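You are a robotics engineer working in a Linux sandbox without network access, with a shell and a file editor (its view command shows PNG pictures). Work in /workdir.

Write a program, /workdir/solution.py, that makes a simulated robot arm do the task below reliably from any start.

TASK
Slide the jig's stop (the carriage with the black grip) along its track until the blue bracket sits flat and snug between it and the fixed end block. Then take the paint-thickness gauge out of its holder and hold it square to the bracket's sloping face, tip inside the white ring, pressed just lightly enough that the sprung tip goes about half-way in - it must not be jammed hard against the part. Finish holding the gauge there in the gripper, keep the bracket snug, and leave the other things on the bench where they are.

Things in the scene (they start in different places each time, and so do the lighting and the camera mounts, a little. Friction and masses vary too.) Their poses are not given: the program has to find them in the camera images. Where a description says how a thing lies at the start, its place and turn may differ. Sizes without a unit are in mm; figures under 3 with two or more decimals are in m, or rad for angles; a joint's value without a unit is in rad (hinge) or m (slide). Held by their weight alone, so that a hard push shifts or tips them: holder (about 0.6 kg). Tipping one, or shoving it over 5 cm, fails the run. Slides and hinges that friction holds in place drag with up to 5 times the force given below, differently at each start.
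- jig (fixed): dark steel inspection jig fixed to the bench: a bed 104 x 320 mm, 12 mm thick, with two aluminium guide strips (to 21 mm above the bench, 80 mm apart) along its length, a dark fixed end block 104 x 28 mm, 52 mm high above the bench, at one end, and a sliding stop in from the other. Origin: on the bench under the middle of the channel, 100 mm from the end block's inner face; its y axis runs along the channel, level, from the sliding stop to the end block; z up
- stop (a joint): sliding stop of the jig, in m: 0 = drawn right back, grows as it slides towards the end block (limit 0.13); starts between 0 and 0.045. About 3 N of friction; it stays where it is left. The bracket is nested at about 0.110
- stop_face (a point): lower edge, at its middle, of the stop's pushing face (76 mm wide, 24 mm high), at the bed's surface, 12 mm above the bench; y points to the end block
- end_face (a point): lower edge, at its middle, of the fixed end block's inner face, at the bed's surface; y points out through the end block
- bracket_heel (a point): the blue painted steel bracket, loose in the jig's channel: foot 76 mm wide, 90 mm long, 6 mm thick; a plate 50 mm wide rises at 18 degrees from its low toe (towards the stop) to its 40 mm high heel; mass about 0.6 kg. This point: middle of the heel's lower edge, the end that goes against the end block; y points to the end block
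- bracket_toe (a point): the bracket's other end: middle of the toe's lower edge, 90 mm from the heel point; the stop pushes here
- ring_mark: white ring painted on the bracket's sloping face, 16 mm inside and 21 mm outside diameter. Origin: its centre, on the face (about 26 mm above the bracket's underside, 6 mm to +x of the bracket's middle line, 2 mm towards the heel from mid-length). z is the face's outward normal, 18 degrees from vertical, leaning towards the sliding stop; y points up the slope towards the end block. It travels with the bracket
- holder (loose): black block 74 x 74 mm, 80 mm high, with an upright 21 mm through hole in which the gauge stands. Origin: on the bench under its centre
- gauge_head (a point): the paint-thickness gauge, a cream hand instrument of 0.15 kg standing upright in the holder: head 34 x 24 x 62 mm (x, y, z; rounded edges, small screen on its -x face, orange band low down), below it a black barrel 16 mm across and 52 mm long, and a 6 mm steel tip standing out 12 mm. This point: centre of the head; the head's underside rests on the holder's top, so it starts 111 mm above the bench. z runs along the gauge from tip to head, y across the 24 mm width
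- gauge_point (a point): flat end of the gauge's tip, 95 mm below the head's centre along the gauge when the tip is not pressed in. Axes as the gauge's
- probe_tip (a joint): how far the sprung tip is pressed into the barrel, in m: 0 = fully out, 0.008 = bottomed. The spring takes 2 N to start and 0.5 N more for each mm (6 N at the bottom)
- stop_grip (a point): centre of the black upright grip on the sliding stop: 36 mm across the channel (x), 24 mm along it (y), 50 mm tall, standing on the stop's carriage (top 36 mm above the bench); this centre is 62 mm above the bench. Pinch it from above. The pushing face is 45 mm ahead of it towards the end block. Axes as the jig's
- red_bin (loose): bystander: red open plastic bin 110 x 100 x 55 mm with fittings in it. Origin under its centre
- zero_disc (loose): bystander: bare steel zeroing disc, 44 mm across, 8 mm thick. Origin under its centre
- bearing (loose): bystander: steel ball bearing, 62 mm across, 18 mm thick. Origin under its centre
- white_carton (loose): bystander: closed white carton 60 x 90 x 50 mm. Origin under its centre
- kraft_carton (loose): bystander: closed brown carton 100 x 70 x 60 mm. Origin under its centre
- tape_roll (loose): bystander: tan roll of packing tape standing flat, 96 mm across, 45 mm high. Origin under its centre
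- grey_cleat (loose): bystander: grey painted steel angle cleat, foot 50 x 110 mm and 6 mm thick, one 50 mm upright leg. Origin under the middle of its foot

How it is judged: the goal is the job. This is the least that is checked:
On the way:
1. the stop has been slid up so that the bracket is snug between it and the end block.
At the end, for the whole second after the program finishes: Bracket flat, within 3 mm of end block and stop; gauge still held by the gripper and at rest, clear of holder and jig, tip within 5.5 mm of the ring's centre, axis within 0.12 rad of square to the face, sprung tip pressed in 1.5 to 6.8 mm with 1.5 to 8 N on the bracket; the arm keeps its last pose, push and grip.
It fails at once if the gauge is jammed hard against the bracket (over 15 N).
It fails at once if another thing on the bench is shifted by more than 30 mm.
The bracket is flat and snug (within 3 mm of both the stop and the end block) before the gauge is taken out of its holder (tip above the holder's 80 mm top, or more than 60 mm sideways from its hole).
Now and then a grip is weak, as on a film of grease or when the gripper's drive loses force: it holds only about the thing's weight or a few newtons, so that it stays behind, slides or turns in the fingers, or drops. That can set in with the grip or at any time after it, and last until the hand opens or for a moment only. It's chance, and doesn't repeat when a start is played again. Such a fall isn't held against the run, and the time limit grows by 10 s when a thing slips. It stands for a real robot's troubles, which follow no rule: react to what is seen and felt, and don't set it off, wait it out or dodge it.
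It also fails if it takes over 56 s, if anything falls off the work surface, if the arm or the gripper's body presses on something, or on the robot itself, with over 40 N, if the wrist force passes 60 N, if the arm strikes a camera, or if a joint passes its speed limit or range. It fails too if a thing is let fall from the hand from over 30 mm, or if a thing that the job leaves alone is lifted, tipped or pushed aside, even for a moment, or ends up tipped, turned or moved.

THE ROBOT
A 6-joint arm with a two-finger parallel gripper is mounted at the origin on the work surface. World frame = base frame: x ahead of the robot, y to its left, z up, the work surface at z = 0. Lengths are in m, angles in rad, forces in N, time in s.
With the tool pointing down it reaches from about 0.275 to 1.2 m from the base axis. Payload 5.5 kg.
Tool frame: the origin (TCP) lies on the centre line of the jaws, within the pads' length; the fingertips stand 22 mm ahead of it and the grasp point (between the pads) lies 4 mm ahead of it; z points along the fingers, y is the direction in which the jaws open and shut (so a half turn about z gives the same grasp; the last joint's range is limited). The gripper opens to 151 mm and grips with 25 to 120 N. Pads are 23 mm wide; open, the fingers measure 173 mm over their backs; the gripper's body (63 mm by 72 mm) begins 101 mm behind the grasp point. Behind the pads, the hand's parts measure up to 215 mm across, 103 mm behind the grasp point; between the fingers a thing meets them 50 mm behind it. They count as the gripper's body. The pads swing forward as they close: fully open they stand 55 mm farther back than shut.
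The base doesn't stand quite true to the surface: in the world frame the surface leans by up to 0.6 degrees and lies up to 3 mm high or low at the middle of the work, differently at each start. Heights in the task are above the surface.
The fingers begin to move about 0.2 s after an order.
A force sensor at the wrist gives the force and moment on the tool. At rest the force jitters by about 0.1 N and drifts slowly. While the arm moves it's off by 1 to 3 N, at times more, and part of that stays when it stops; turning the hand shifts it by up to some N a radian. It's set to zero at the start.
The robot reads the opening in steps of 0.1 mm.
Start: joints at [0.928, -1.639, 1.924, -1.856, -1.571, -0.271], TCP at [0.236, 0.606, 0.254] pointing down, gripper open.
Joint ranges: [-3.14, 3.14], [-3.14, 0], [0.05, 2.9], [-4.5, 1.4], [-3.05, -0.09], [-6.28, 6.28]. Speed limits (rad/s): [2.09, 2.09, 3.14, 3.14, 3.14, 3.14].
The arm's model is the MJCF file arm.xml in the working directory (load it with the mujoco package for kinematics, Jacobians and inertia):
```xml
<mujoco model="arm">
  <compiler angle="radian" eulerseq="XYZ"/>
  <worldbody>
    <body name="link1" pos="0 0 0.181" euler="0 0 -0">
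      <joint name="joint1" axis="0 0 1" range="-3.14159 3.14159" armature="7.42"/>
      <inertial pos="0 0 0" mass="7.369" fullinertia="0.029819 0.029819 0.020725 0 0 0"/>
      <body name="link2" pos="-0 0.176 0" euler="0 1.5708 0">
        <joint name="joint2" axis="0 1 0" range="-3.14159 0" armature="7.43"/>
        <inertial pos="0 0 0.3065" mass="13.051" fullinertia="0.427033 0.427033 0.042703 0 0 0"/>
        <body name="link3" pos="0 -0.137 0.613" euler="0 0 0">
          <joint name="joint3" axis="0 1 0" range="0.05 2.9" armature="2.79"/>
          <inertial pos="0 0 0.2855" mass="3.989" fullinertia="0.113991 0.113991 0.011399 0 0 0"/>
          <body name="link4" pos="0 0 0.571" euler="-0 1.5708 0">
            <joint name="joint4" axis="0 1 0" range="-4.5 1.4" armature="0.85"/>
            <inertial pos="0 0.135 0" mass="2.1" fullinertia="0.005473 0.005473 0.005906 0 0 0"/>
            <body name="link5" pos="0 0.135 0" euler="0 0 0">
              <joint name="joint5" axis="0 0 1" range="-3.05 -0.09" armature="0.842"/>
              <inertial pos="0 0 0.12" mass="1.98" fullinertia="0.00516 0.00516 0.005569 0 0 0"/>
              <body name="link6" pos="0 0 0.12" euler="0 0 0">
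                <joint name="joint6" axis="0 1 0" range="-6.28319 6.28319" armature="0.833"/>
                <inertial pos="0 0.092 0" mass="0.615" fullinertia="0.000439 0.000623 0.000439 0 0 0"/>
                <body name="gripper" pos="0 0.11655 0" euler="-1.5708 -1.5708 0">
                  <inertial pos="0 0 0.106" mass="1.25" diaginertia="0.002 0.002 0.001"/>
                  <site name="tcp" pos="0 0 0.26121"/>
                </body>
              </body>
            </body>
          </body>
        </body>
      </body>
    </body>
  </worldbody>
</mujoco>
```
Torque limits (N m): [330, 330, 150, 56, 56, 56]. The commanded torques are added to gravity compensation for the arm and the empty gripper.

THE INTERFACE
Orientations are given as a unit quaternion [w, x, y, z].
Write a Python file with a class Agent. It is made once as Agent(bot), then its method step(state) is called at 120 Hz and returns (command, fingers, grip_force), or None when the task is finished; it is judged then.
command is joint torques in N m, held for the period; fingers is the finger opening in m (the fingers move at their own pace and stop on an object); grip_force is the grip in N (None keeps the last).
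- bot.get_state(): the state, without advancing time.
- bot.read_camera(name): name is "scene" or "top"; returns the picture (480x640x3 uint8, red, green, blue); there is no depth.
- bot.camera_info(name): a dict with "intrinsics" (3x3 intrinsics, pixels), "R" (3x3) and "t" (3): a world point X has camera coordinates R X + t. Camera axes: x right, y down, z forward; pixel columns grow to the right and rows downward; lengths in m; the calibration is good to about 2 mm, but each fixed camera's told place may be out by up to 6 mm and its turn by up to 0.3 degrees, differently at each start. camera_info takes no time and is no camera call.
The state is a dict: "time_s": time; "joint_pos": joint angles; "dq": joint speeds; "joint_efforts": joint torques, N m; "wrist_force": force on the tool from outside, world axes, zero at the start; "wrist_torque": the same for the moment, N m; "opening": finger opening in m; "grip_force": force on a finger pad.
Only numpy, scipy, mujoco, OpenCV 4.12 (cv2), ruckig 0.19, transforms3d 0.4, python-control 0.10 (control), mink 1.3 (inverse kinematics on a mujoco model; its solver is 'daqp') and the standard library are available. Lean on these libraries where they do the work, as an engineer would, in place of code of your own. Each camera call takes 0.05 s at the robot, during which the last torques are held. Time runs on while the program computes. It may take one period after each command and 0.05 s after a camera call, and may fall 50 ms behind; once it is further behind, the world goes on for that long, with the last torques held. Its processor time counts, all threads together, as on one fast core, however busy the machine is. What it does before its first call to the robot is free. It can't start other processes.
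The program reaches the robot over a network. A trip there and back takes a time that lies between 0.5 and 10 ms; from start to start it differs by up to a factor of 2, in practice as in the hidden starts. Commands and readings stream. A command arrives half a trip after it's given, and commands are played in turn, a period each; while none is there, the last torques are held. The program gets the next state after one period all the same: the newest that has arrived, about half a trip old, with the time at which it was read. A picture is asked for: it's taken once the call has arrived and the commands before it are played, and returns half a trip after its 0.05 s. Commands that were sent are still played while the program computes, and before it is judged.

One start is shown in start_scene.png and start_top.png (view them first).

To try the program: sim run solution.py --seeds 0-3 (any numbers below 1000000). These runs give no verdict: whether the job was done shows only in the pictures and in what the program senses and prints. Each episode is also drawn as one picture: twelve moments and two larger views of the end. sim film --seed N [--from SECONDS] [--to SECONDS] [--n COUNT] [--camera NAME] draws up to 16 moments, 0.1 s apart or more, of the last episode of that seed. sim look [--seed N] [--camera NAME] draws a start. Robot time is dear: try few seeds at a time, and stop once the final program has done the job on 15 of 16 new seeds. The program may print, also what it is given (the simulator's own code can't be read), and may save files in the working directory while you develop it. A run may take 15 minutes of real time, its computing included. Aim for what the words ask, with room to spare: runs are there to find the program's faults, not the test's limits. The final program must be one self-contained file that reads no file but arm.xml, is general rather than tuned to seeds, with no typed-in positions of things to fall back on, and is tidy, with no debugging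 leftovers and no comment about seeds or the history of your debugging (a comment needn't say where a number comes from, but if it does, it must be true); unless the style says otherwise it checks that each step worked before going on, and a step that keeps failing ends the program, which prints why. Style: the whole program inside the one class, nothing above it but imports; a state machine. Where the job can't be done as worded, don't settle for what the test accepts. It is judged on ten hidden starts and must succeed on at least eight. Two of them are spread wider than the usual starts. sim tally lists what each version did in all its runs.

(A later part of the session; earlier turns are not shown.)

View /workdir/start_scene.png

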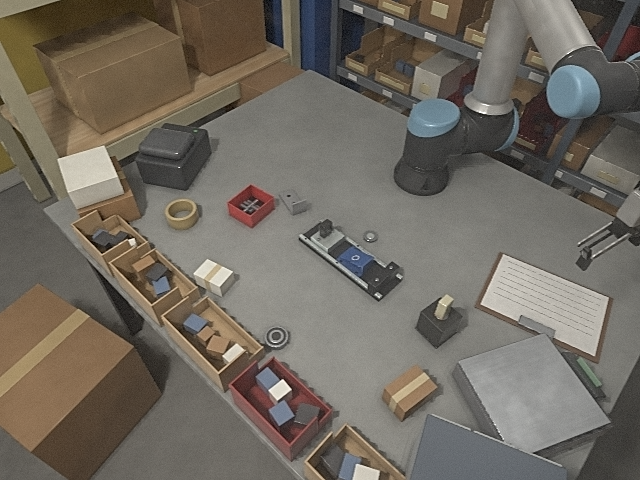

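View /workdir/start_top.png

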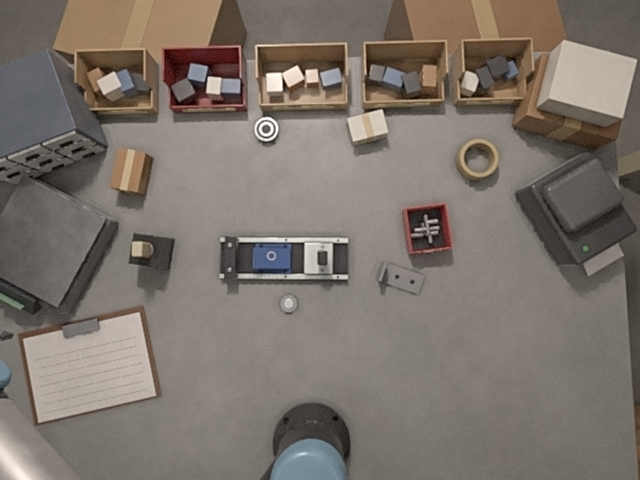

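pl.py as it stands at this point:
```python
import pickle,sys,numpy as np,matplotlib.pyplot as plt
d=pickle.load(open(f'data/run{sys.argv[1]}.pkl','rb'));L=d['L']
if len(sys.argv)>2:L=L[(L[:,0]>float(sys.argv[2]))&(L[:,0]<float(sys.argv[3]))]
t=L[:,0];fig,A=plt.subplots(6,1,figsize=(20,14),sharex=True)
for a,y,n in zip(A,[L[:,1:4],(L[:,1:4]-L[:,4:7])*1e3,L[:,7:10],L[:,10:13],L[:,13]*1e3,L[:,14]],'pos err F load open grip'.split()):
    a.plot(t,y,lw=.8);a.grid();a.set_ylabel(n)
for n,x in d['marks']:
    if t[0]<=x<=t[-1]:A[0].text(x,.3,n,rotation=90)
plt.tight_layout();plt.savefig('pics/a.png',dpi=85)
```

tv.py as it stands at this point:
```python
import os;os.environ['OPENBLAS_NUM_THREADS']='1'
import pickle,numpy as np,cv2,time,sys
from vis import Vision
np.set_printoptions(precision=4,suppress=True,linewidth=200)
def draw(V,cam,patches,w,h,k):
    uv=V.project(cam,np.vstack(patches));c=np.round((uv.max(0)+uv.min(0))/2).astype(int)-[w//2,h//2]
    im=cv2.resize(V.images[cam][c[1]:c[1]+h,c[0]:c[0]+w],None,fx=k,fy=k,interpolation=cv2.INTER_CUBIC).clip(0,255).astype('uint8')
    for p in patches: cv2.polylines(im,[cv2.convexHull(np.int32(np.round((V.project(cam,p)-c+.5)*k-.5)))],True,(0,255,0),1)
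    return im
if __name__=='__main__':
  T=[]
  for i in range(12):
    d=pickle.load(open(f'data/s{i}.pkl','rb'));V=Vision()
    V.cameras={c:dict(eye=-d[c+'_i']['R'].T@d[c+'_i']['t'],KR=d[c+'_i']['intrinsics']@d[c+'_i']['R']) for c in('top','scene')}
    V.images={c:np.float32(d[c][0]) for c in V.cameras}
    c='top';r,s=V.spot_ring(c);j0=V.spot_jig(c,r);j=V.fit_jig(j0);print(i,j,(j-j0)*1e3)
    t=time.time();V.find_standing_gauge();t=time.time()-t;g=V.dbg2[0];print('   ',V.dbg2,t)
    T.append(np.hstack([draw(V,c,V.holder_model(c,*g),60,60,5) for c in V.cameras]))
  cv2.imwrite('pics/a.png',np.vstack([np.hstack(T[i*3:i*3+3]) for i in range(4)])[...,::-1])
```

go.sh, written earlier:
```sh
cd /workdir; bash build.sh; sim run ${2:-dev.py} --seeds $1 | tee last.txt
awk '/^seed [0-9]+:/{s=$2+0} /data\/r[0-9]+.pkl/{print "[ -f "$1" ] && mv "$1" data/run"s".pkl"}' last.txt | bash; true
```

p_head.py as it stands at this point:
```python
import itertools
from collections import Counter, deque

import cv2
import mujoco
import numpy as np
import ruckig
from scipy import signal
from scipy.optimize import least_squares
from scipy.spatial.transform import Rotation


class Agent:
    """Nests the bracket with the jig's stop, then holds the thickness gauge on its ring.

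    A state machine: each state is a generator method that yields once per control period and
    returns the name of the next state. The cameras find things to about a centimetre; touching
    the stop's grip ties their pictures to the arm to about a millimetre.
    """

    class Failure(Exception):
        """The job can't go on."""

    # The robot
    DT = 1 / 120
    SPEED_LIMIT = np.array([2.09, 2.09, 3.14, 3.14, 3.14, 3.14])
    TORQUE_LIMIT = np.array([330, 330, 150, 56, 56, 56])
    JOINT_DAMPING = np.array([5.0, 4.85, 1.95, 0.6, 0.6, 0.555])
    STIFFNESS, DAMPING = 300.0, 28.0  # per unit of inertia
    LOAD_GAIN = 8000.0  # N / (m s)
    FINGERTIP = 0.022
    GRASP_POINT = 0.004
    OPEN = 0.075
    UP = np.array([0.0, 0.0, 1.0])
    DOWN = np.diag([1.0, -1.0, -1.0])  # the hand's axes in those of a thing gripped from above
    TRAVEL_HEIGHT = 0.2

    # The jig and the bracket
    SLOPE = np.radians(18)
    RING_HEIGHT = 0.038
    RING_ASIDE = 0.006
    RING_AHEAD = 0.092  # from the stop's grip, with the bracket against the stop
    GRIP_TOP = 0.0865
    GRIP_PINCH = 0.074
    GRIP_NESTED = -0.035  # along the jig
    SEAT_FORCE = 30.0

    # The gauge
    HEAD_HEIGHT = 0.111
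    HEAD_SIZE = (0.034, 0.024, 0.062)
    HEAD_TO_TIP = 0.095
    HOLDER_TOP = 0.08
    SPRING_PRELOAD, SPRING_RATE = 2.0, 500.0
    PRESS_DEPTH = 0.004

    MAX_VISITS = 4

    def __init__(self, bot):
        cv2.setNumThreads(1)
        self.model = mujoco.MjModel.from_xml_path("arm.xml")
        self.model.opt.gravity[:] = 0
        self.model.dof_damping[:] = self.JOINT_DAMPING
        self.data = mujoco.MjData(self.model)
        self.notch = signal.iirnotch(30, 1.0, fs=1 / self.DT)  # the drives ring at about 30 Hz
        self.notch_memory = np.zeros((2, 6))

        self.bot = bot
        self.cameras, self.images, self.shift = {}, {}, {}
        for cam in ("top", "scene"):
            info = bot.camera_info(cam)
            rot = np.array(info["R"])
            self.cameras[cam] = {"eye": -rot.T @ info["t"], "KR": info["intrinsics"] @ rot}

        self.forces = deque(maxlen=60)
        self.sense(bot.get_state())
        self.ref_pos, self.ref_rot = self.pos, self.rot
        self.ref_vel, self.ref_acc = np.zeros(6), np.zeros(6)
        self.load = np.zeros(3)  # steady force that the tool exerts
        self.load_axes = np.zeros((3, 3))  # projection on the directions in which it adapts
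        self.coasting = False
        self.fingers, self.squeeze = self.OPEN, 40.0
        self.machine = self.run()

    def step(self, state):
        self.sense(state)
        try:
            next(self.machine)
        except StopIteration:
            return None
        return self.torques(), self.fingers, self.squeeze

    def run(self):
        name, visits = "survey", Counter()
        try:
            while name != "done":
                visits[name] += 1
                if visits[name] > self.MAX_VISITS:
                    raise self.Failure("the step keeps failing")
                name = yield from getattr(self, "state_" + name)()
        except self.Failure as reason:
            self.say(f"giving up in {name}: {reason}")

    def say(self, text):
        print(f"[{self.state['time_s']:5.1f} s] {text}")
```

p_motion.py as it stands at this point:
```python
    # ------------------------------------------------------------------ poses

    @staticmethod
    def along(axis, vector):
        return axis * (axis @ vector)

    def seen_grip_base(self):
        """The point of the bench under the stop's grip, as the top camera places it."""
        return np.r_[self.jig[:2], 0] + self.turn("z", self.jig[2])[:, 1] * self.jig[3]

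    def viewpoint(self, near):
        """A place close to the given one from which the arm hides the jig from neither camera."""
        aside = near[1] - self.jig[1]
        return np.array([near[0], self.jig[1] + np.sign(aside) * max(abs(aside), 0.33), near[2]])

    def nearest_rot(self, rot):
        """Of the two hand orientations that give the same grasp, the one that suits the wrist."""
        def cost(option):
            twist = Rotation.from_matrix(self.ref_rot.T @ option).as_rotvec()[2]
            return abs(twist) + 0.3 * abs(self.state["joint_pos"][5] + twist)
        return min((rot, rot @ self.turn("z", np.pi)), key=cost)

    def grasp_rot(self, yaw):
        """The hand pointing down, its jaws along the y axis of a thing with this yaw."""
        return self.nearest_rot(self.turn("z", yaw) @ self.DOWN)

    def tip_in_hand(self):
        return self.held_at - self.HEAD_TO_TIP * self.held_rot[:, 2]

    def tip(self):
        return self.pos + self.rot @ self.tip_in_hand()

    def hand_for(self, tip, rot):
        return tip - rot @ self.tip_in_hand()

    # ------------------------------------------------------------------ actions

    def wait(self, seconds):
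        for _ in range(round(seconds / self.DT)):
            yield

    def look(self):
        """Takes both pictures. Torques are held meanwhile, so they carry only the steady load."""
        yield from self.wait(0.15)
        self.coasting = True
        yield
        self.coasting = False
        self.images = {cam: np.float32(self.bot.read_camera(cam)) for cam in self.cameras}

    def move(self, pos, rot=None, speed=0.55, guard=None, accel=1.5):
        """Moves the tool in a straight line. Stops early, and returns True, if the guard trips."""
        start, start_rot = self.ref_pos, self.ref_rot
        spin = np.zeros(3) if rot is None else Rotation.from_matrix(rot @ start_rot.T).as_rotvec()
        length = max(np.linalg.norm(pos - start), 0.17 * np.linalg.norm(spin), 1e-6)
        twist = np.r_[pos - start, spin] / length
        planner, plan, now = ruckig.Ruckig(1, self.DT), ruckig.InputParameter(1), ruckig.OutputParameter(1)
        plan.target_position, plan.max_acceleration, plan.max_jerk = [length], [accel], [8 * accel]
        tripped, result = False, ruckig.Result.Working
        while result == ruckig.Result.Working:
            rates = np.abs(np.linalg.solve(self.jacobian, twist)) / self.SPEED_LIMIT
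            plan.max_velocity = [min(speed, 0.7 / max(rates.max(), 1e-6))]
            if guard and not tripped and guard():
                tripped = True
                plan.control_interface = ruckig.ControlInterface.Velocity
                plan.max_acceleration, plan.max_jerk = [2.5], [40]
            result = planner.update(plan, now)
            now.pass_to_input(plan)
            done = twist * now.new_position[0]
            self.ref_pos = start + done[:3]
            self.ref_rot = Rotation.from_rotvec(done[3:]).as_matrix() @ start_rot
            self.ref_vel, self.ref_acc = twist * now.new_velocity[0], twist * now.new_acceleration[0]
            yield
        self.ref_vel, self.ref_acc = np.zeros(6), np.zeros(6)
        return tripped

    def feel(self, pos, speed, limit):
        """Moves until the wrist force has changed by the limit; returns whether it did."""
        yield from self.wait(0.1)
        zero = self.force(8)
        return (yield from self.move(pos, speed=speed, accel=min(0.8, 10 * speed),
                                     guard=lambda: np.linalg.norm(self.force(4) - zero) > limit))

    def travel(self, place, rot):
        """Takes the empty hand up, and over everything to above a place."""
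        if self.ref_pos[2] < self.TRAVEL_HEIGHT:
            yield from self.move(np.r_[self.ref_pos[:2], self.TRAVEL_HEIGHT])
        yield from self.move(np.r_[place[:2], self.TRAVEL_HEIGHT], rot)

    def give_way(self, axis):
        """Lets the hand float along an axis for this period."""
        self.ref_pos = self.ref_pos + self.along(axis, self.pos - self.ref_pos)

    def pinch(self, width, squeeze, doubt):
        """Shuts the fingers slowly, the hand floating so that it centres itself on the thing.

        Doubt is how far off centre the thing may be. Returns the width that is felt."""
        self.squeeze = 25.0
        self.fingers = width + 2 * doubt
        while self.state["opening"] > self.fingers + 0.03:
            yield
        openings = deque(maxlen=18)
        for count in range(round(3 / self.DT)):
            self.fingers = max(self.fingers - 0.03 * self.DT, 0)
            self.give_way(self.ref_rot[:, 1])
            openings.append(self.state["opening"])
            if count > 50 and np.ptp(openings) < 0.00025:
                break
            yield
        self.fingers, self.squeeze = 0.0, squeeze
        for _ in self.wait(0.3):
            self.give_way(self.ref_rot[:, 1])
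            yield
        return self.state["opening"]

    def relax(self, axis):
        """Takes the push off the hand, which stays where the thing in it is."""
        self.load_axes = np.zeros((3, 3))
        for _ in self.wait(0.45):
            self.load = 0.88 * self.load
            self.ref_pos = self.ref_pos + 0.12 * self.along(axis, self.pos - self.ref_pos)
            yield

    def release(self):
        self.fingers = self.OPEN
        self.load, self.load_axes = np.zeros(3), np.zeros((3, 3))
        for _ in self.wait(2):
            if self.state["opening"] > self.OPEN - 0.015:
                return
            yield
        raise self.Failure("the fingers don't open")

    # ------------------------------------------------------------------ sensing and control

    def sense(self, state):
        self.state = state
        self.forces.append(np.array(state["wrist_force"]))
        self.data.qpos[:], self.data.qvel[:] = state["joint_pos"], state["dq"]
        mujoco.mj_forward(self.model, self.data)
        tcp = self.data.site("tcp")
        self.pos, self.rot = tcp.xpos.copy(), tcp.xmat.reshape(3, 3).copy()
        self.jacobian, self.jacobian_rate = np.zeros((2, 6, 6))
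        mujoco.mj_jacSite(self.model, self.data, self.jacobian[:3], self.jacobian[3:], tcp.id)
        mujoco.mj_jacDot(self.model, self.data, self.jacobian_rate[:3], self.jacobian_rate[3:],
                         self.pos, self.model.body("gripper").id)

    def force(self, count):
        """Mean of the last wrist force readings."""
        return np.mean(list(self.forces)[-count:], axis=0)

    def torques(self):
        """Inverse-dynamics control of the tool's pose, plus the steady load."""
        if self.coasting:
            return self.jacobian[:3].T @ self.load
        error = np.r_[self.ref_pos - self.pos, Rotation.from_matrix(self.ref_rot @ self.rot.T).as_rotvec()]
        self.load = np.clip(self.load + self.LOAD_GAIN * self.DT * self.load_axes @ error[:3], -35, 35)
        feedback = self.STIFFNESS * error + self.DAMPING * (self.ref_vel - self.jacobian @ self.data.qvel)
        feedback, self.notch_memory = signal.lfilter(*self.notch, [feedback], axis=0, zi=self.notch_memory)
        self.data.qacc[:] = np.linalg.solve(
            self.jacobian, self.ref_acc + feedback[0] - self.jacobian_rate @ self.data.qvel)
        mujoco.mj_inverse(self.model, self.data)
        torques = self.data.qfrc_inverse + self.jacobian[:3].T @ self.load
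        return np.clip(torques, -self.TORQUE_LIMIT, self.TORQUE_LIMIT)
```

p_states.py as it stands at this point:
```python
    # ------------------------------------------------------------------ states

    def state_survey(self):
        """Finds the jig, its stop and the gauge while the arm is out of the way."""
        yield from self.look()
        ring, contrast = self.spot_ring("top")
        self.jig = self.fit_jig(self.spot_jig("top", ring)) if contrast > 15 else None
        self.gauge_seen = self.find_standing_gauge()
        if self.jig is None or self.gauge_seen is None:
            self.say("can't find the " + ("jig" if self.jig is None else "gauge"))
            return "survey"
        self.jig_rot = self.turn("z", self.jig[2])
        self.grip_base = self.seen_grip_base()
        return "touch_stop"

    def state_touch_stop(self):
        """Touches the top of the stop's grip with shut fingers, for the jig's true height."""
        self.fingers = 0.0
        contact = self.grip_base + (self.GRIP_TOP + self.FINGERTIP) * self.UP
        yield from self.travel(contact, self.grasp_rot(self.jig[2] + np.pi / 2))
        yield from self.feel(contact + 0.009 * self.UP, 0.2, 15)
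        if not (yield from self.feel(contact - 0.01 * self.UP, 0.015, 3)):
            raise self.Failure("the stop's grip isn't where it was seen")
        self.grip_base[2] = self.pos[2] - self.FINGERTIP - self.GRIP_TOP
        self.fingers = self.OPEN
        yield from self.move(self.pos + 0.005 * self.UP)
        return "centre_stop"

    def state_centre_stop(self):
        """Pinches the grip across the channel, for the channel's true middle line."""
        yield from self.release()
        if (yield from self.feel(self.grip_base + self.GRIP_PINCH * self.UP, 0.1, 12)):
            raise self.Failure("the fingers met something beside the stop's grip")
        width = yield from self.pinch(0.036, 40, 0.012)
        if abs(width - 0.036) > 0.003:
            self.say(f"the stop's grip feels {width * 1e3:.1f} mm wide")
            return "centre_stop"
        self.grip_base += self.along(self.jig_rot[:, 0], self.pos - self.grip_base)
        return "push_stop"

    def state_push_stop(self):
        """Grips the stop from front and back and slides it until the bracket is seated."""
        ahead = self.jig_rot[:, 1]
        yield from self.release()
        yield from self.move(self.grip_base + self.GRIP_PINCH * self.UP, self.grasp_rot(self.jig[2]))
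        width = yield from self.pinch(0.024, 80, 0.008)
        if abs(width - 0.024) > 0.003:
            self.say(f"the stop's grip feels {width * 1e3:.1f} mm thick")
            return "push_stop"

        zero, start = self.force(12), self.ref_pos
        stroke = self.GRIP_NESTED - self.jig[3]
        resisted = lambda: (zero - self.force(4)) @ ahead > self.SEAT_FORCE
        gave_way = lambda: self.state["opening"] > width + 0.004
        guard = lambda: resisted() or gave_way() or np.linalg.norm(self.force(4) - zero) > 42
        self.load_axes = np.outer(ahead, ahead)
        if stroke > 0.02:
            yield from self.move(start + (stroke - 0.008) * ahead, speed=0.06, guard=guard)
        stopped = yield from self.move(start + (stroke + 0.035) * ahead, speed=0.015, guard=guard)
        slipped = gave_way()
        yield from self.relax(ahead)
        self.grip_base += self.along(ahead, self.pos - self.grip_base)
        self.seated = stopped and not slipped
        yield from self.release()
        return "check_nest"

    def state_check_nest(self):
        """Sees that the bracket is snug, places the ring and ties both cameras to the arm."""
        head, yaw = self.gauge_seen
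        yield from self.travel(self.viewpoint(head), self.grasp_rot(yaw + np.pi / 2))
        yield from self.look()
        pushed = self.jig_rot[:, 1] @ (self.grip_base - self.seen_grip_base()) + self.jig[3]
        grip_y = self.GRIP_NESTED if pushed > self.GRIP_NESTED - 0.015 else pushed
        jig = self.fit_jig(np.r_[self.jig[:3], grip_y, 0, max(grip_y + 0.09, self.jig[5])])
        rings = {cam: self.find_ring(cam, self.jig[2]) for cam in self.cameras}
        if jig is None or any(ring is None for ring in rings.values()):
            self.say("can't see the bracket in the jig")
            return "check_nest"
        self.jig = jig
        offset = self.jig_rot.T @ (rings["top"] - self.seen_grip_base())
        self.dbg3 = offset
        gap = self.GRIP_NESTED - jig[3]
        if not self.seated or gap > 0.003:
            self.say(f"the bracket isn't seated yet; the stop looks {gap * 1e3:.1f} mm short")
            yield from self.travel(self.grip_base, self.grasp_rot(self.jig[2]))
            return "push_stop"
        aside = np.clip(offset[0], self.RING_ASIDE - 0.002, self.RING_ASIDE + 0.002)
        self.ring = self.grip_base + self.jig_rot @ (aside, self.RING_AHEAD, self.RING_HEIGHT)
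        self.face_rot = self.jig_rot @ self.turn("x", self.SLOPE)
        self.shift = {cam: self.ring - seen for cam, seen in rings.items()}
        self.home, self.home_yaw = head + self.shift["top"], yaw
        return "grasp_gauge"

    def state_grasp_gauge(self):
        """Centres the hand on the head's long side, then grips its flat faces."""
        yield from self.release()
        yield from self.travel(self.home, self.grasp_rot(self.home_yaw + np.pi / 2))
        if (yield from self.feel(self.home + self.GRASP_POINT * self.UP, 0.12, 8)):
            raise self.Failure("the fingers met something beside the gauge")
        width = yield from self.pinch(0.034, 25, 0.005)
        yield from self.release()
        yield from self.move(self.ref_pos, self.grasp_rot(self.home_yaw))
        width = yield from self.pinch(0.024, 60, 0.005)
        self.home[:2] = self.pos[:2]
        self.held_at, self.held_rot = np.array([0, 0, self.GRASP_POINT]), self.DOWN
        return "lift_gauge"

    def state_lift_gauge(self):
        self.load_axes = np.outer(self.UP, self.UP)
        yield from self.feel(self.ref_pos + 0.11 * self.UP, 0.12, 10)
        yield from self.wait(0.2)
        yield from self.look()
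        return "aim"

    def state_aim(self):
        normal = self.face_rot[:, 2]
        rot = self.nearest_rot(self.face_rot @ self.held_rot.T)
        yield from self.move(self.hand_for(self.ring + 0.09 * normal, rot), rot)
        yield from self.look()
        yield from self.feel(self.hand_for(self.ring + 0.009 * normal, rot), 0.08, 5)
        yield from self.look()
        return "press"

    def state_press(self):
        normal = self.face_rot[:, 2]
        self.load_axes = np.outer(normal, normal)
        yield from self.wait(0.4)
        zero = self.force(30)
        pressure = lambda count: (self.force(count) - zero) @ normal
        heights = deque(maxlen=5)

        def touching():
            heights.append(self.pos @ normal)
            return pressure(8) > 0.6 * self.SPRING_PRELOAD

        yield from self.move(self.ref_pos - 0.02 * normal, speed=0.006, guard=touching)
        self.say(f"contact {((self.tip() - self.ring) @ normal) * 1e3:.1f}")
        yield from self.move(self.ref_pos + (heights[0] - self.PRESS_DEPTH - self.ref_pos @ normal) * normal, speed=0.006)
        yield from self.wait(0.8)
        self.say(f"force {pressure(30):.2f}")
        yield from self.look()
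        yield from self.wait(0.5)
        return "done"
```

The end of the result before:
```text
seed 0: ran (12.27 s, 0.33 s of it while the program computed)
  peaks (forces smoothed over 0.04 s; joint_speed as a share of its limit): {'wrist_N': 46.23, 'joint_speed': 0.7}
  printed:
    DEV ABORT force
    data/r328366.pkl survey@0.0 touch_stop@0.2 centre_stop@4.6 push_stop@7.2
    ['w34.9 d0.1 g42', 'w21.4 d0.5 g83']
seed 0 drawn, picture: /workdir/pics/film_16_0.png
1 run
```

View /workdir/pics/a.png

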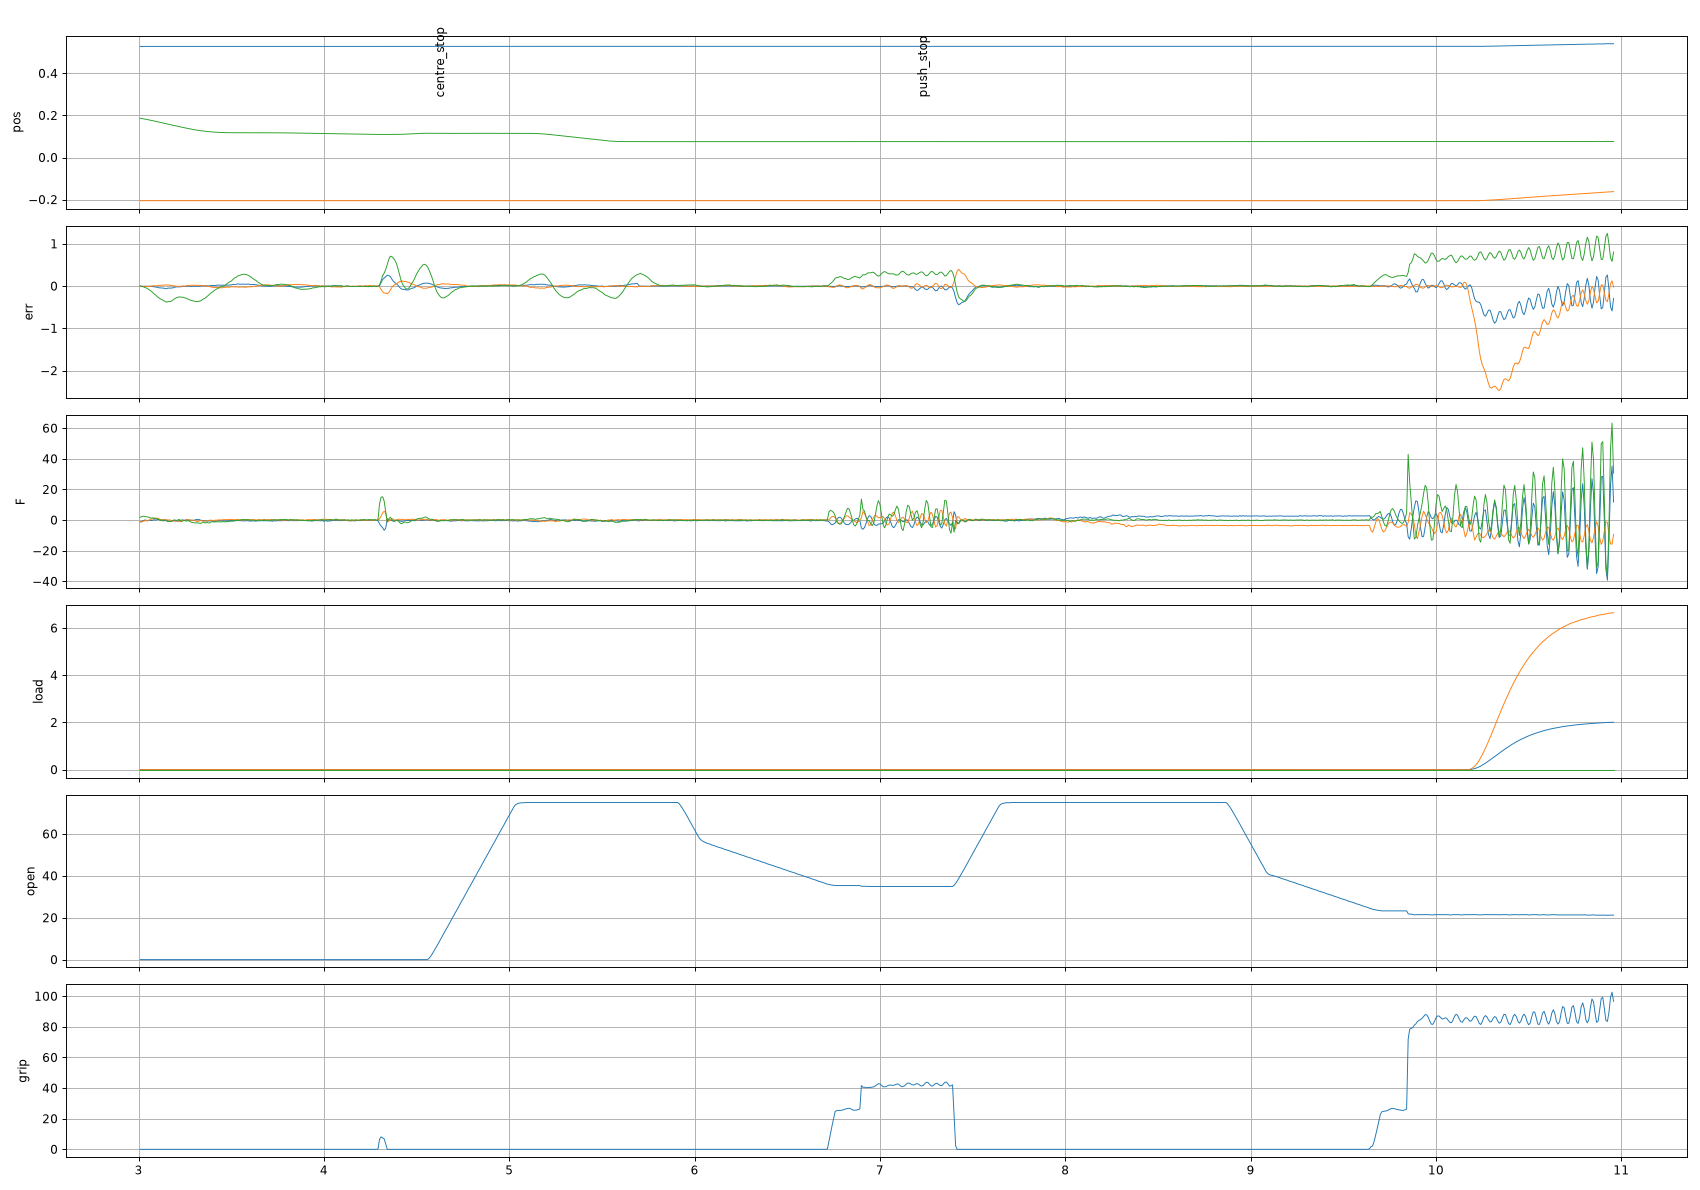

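```bash
cd /workdir; cat > ed.py <<'E'
def rep(f,*pairs):
    s=open(f).read()
    for a,b in zip(pairs[::2],pairs[1::2]):
        assert s.count(a)==1,(f,a,s.count(a));s=s.replace(a,b)
    open(f,'w').write(s)
def sec(f,a,b,new):
    s=open(f).read();i=s.index(a);j=s.index(b,i) if b else len(s);open(f,'w').write(s[:i]+new+s[j:])
E
python - <<'E'
from ed import *
rep('p_head.py',"        self.coasting = False\n","        self.free_twists = None  # the motions left to a hand that is clamped to something\n        self.coasting = False\n")
rep('p_motion.py','''        feedback, self.notch_memory''','''        if self.free_twists is not None:
            # Delayed feedback makes a stiff contact ring, so the blocked motions get little of it.
            inertia = np.zeros((6, 6))
            for row, unit in zip(inertia, np.eye(6)):
                mujoco.mj_mulM(self.model, self.data, row, unit)
            inverse, free = np.linalg.inv(self.jacobian), self.free_twists
            momenta = free @ inverse.T @ inertia @ inverse
            feedback = 0.15 * feedback + 0.85 * free.T @ np.linalg.solve(momenta @ free.T, momenta @ feedback)
        feedback, self.notch_memory''',
'''        openings = deque(maxlen=18)
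''','''        self.free_twists = np.eye(6)[3:]
        openings = deque(maxlen=18)
''',
'''        self.fingers, self.squeeze = 0.0, squeeze
        for _ in self.wait(0.3):
            self.give_way(self.ref_rot[:, 1])
            yield
        return self.state["opening"]''','''        self.fingers = 0.0
        for _ in self.wait(0.15 + (squeeze - self.squeeze) * self.DT):
            self.squeeze = min(self.squeeze + 1, squeeze)
            self.give_way(self.ref_rot[:, 1])
            yield
        return openings[-1]''',
'''            if self.state["opening"] > self.OPEN - 0.015:
''','''            if self.state["grip_force"] < 5:
                self.free_twists = None
            if self.state["opening"] > self.OPEN - 0.015:
''')
rep('p_states.py','pinch(0.036, 40,','pinch(0.036, 25,','pinch(0.024, 80,','pinch(0.024, 55,',
"        self.load_axes = np.outer(ahead, ahead)\n","        self.load_axes = np.outer(ahead, ahead)\n        self.free_twists = np.vstack([self.free_twists, np.r_[ahead, 0, 0, 0]])\n",
"        self.load_axes = np.outer(self.UP, self.UP)\n","        self.load_axes, self.free_twists = np.outer(self.UP, self.UP), None\n")
E
bash go.sh 0; python pl.py 0 3 40
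```

View /workdir/pics/a.png

```text
seed 0: ran (31.14 s, 0.53 s of it while the program computed)
  peaks (forces smoothed over 0.04 s; joint_speed as a share of its limit): {'wrist_N': 31.93, 'joint_speed': 0.7}
  printed:
    [ 27.6 s] contact 2.3
    [ 29.1 s] force 3.87
    data/r328366.pkl survey@0.0 touch_stop@0.2 centre_stop@4.7 push_stop@7.1 check_nest@13.6 grasp_gauge@15.5 lift_gauge@21.3 aim@23.0 press@25.9
    ['w35.4 d0.1 g27', 'w23.3 d0.3 g55', 'w33.4 d-0.9 g26', 'w23.3 d0.2 g60']
    shift {'top': array([-0.1, -0.5,  1.4]), 'scene': array([5.8, 2.2, 1.4])} gripy -34.1 [ 7.1 92.  38. ]
seed 0 drawn, picture: /workdir/pics/film_17_0.png
1 run
```

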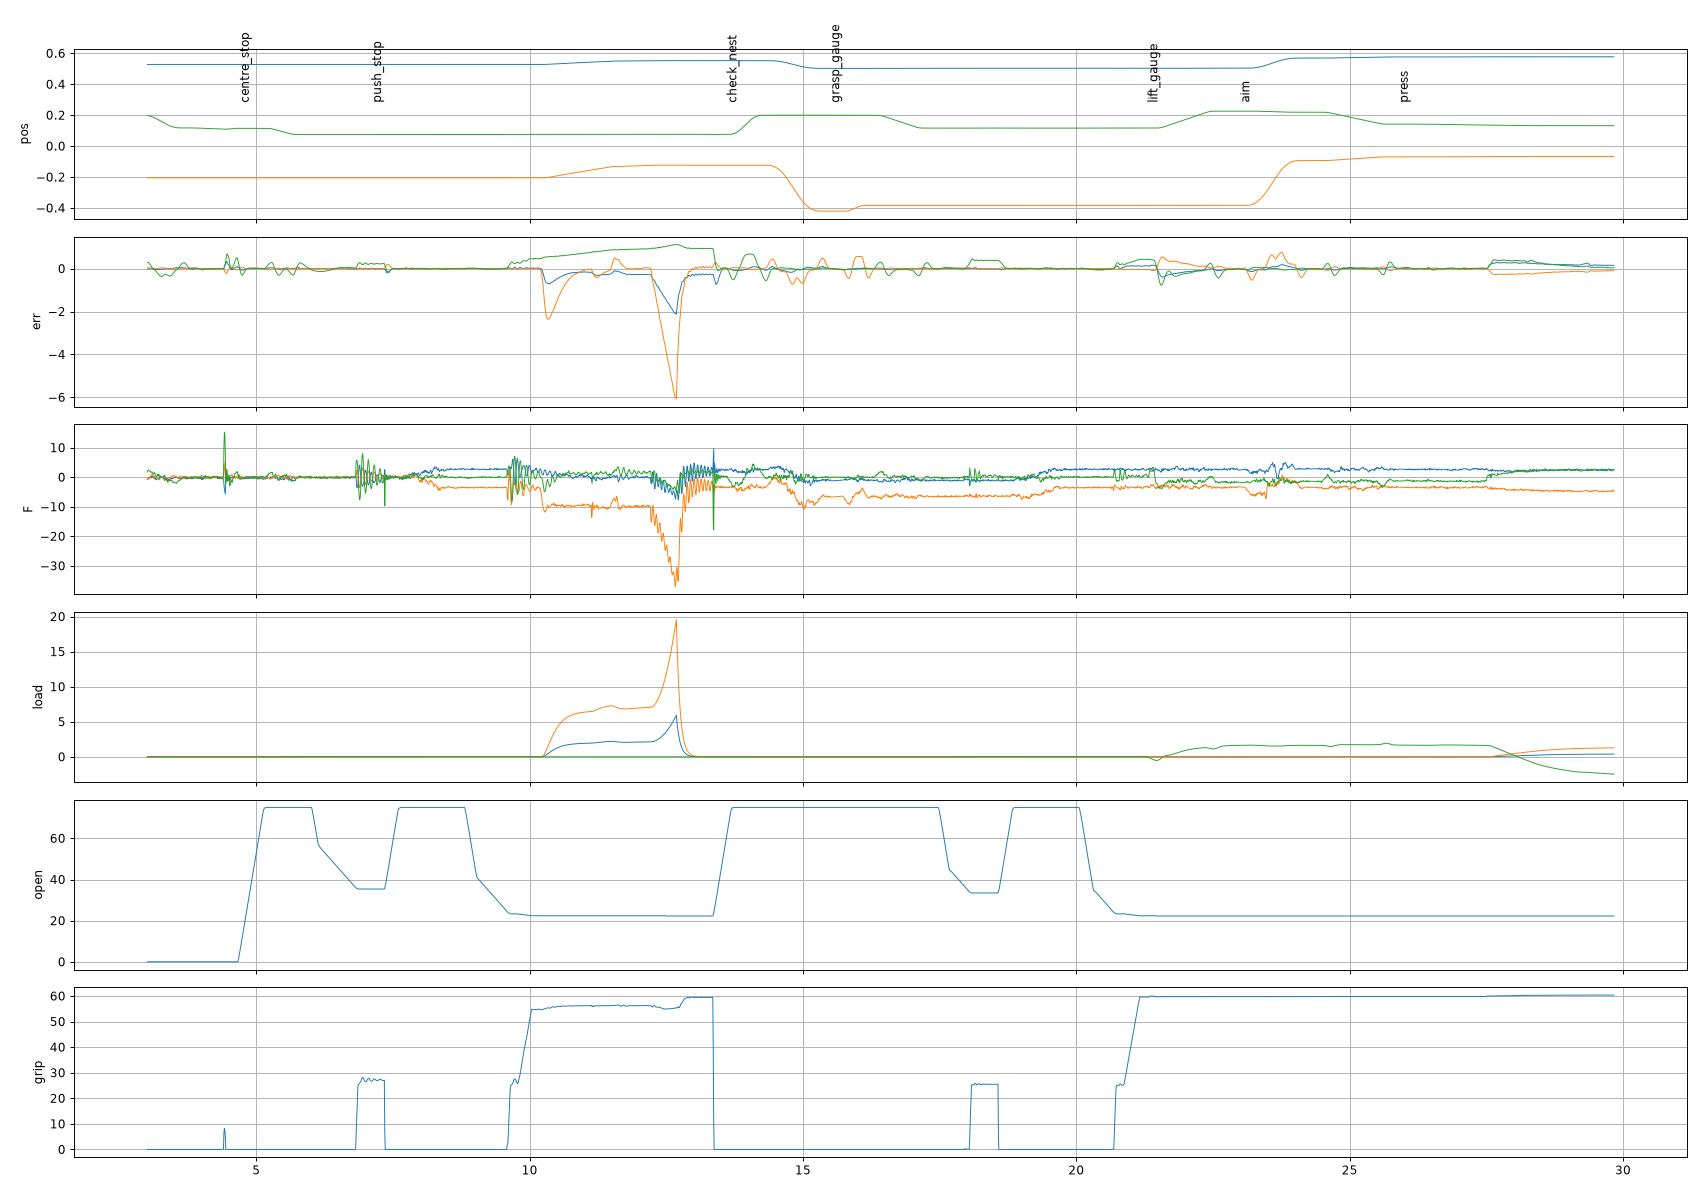

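```bash
cd /workdir; python - <<'E'
from ed import *
rep('p_motion.py','''        self.load_axes = np.zeros((3, 3))
        for _ in self.wait(0.45)''','''        self.load_axes, self.free_twists = np.zeros((3, 3)), np.eye(6)[3:]
        for _ in self.wait(0.45)''')
E
bash go.sh 1-8
cat > hv.py <<'E'
from tv import *
T=[]
for i in sys.argv[1:]:
    d=pickle.load(open(f'data/run{i}.pkl','rb'));row=[]
    for s in d['shots'][-4:]:
        V=Vision();V.cameras=s['cameras']
        for c in('scene','top'):
            if c=='top' and len(row) not in(2,):continue
            uv=V.project(c,s['pos']+s['rot'][:,2]*.04)
            row.append(cv2.resize(cv2.getRectSubPix(s['images'][c],(64,64),tuple(np.round(uv)+.5)),None,fx=6,fy=6,interpolation=cv2.INTER_CUBIC))
    T.append(np.hstack(row))
cv2.imwrite('pics/a.png',np.vstack([t for t in T if t.shape==T[0].shape])[...,::-1])
E
python hv.py 0 1 4 6 8
```

View /workdir/pics/a.png

```text
seed 1: ran (34.01 s, 0.81 s of it while the program computed)
  peaks (forces smoothed over 0.04 s; joint_speed as a share of its limit): {'wrist_N': 31.67, 'joint_speed': 0.71}
  printed:
    [ 30.4 s] contact -11.1
    [ 31.9 s] force -0.04
    data/r451920.pkl survey@0.0 touch_stop@0.2 centre_stop@4.8 push_stop@7.3 check_nest@13.8 grasp_gauge@15.9 lift_gauge@21.8 aim@23.4 press@26.5
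    ['w35.3 d1.6 g28', 'w23.2 d7.5 g55', 'w33.3 d-1.8 g26', 'w23.3 d-0.9 g11']
    shift {'top': array([ 3.5, -6.4, -0.4]), 'scene': array([-6.8, -2.4, -0.4])} gripy -34.6 [ 5.7 92.1 38. ]
seed 2: ran (31.89 s, 0.63 s of it while the program computed)
  peaks (forces smoothed over 0.04 s; joint_speed as a share of its limit): {'wrist_N': 28.69, 'joint_speed': 0.7}
  printed:
    [ 28.3 s] contact 2.7
    [ 29.8 s] force 4.10
    data/r3940.pkl survey@0.0 touch_stop@0.2 centre_stop@5.0 push_stop@7.5 check_nest@14.2 grasp_gauge@16.1 lift_gauge@22.1 aim@23.8 press@26.7
    ['w35.4 d-2.4 g27', 'w23.2 d2.5 g55', 'w33.4 d-0.5 g26', 'w23.3 d0.0 g60']
    shift {'top': array([-2.8, -1.7, -1.6]), 'scene': array([ 5.4, -5.4, -1.6])} gripy -32.8 [ 6.4 92.  38. ]
seed 3: ran (31.07 s, 0.42 s of it while the program computed)
  peaks (forces smoothed over 0.04 s; joint_speed as a share of its limit): {'wrist_N': 32.63, 'joint_speed': 0.7}
  printed:
    [ 27.5 s] contact 2.5
    [ 29.0 s] force 4.08
    data/r405557.pkl survey@0.0 touch_stop@0.2 centre_stop@4.5 push_stop@7.0 check_nest@13.3 grasp_gauge@15.4 lift_gauge@21.0 aim@22.7 press@25.9
    ['w35.3 d0.0 g27', 'w23.3 d-3.8 g55', 'w33.7 d-0.3 g25', 'w23.4 d0.7 g59']
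    shift {'top': array([-0.1,  4.2, -2.6]), 'scene': array([-2.8, -0.2, -2.6])} gripy -32.3 [ 5.2 91.5 38. ]
seed 4: ran (31.37 s, 0.54 s of it while the program computed)
  peaks (forces smoothed over 0.04 s; joint_speed as a share of its limit): {'wrist_N': 29.63, 'joint_speed': 0.7}
  printed:
    [ 27.8 s] contact -0.3
    [ 29.3 s] force 4.06
    data/r223473.pkl survey@0.0 touch_stop@0.2 centre_stop@4.4 push_stop@6.9 check_nest@13.0 grasp_gauge@15.1 lift_gauge@21.1 aim@22.8 press@25.7
    ['w35.3 d3.6 g29', 'w23.3 d0.5 g55', 'w33.3 d0.8 g26', 'w23.3 d-1.0 g39']
    shift {'top': array([ 3.6, -0.6,  2.3]), 'scene': array([9.9, 3.3, 2.3])} gripy -34.5 [ 5.9 91.1 38. ]
seed 5: ran (32.34 s, 0.5 s of it while the program computed)
  peaks (forces smoothed over 0.04 s; joint_speed as a share of its limit): {'wrist_N': 30.76, 'joint_speed': 0.71}
  printed:
    [ 28.8 s] contact -0.9
    [ 30.3 s] force 4.07
    data/r337906.pkl survey@0.0 touch_stop@0.2 centre_stop@4.5 push_stop@7.0 check_nest@13.9 grasp_gauge@16.1 lift_gauge@22.0 aim@23.7 press@26.6
    ['w35.4 d0.1 g27', 'w23.2 d0.3 g55', 'w33.3 d0.4 g26', 'w23.3 d-1.7 g60']
    shift {'top': array([ 0.3,  0.3, -0.9]), 'scene': array([ 1.5,  4.9, -0.9])} gripy -33.9 [ 5.4 92.2 38. ]
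seed 6: ran (31.68 s, 0.69 s of it while the program computed)
  peaks (forces smoothed over 0.04 s; joint_speed as a share of its limit): {'wrist_N': 30.25, 'joint_speed': 0.7}
  printed:
    [ 28.1 s] contact -0.3
    [ 29.6 s] force 3.95
    data/r478802.pkl survey@0.0 touch_stop@0.2 centre_stop@4.9 push_stop@7.3 check_nest@13.6 grasp_gauge@15.8 lift_gauge@21.2 aim@22.8 press@26.0
    ['w35.3 d0.5 g28', 'w23.3 d-1.0 g55', 'w33.8 d0.3 g25', 'w23.4 d-1.1 g59']
    shift {'top': array([0.7, 1. , 1.3]), 'scene': array([-1.1,  3.7,  1.3])} gripy -34.8 [ 7.7 91.5 38. ]
seed 7: ran (32.26 s, 0.54 s of it while the program computed)
  peaks (forces smoothed over 0.04 s; joint_speed as a share of its limit): {'wrist_N': 30.75, 'joint_speed': 0.72}
  printed:
    [ 28.7 s] contact -2.2
    [ 30.2 s] force 4.00
    data/r242583.pkl survey@0.0 touch_stop@0.2 centre_stop@4.7 push_stop@7.1 check_nest@13.4 grasp_gauge@15.8 lift_gauge@21.4 aim@23.0 press@26.3
    ['w35.3 d-0.0 g27', 'w23.3 d-1.0 g55', 'w33.4 d-2.4 g26', 'w23.3 d-1.0 g33']
    shift {'top': array([0.4, 1.6, 0.3]), 'scene': array([ 6.4, -1.3,  0.3])} gripy -34.2 [ 6.2 91.9 38. ]
seed 8: ran (32.72 s, 0.97 s of it while the program computed)
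  peaks (forces smoothed over 0.04 s; joint_speed as a share of its limit): {'wrist_N': 31.37, 'joint_speed': 0.7}
  printed:
    [ 29.2 s] contact -0.2
    [ 30.6 s] force 4.09
    data/r370495.pkl survey@0.0 touch_stop@0.2 centre_stop@5.3 push_stop@7.8 check_nest@14.5 grasp_gauge@16.7 lift_gauge@22.2 aim@23.9 press@27.1
    ['w35.3 d2.6 g29', 'w23.3 d-3.1 g55', 'w33.3 d-0.7 g26', 'w23.3 d0.3 g46']
    shift {'top': array([ 1.9,  4.3, -0.9]), 'scene': array([-5.6,  4.7, -0.9])} gripy -34.8 [ 6.6 91.5 38. ]
seed 1 drawn, picture: /workdir/pics/film_25_1.png
seed 2 drawn, picture: /workdir/pics/film_25_2.png
seed 3 drawn, picture: /workdir/pics/film_25_3.png
seed 4 drawn, picture: /workdir/pics/film_25_4.png
seed 5 drawn, picture: /workdir/pics/film_25_5.png
seed 6 drawn, picture: /workdir/pics/film_25_6.png
seed 7 drawn, picture: /workdir/pics/film_25_7.png
seed 8 drawn, picture: /workdir/pics/film_25_8.png
8 run
```

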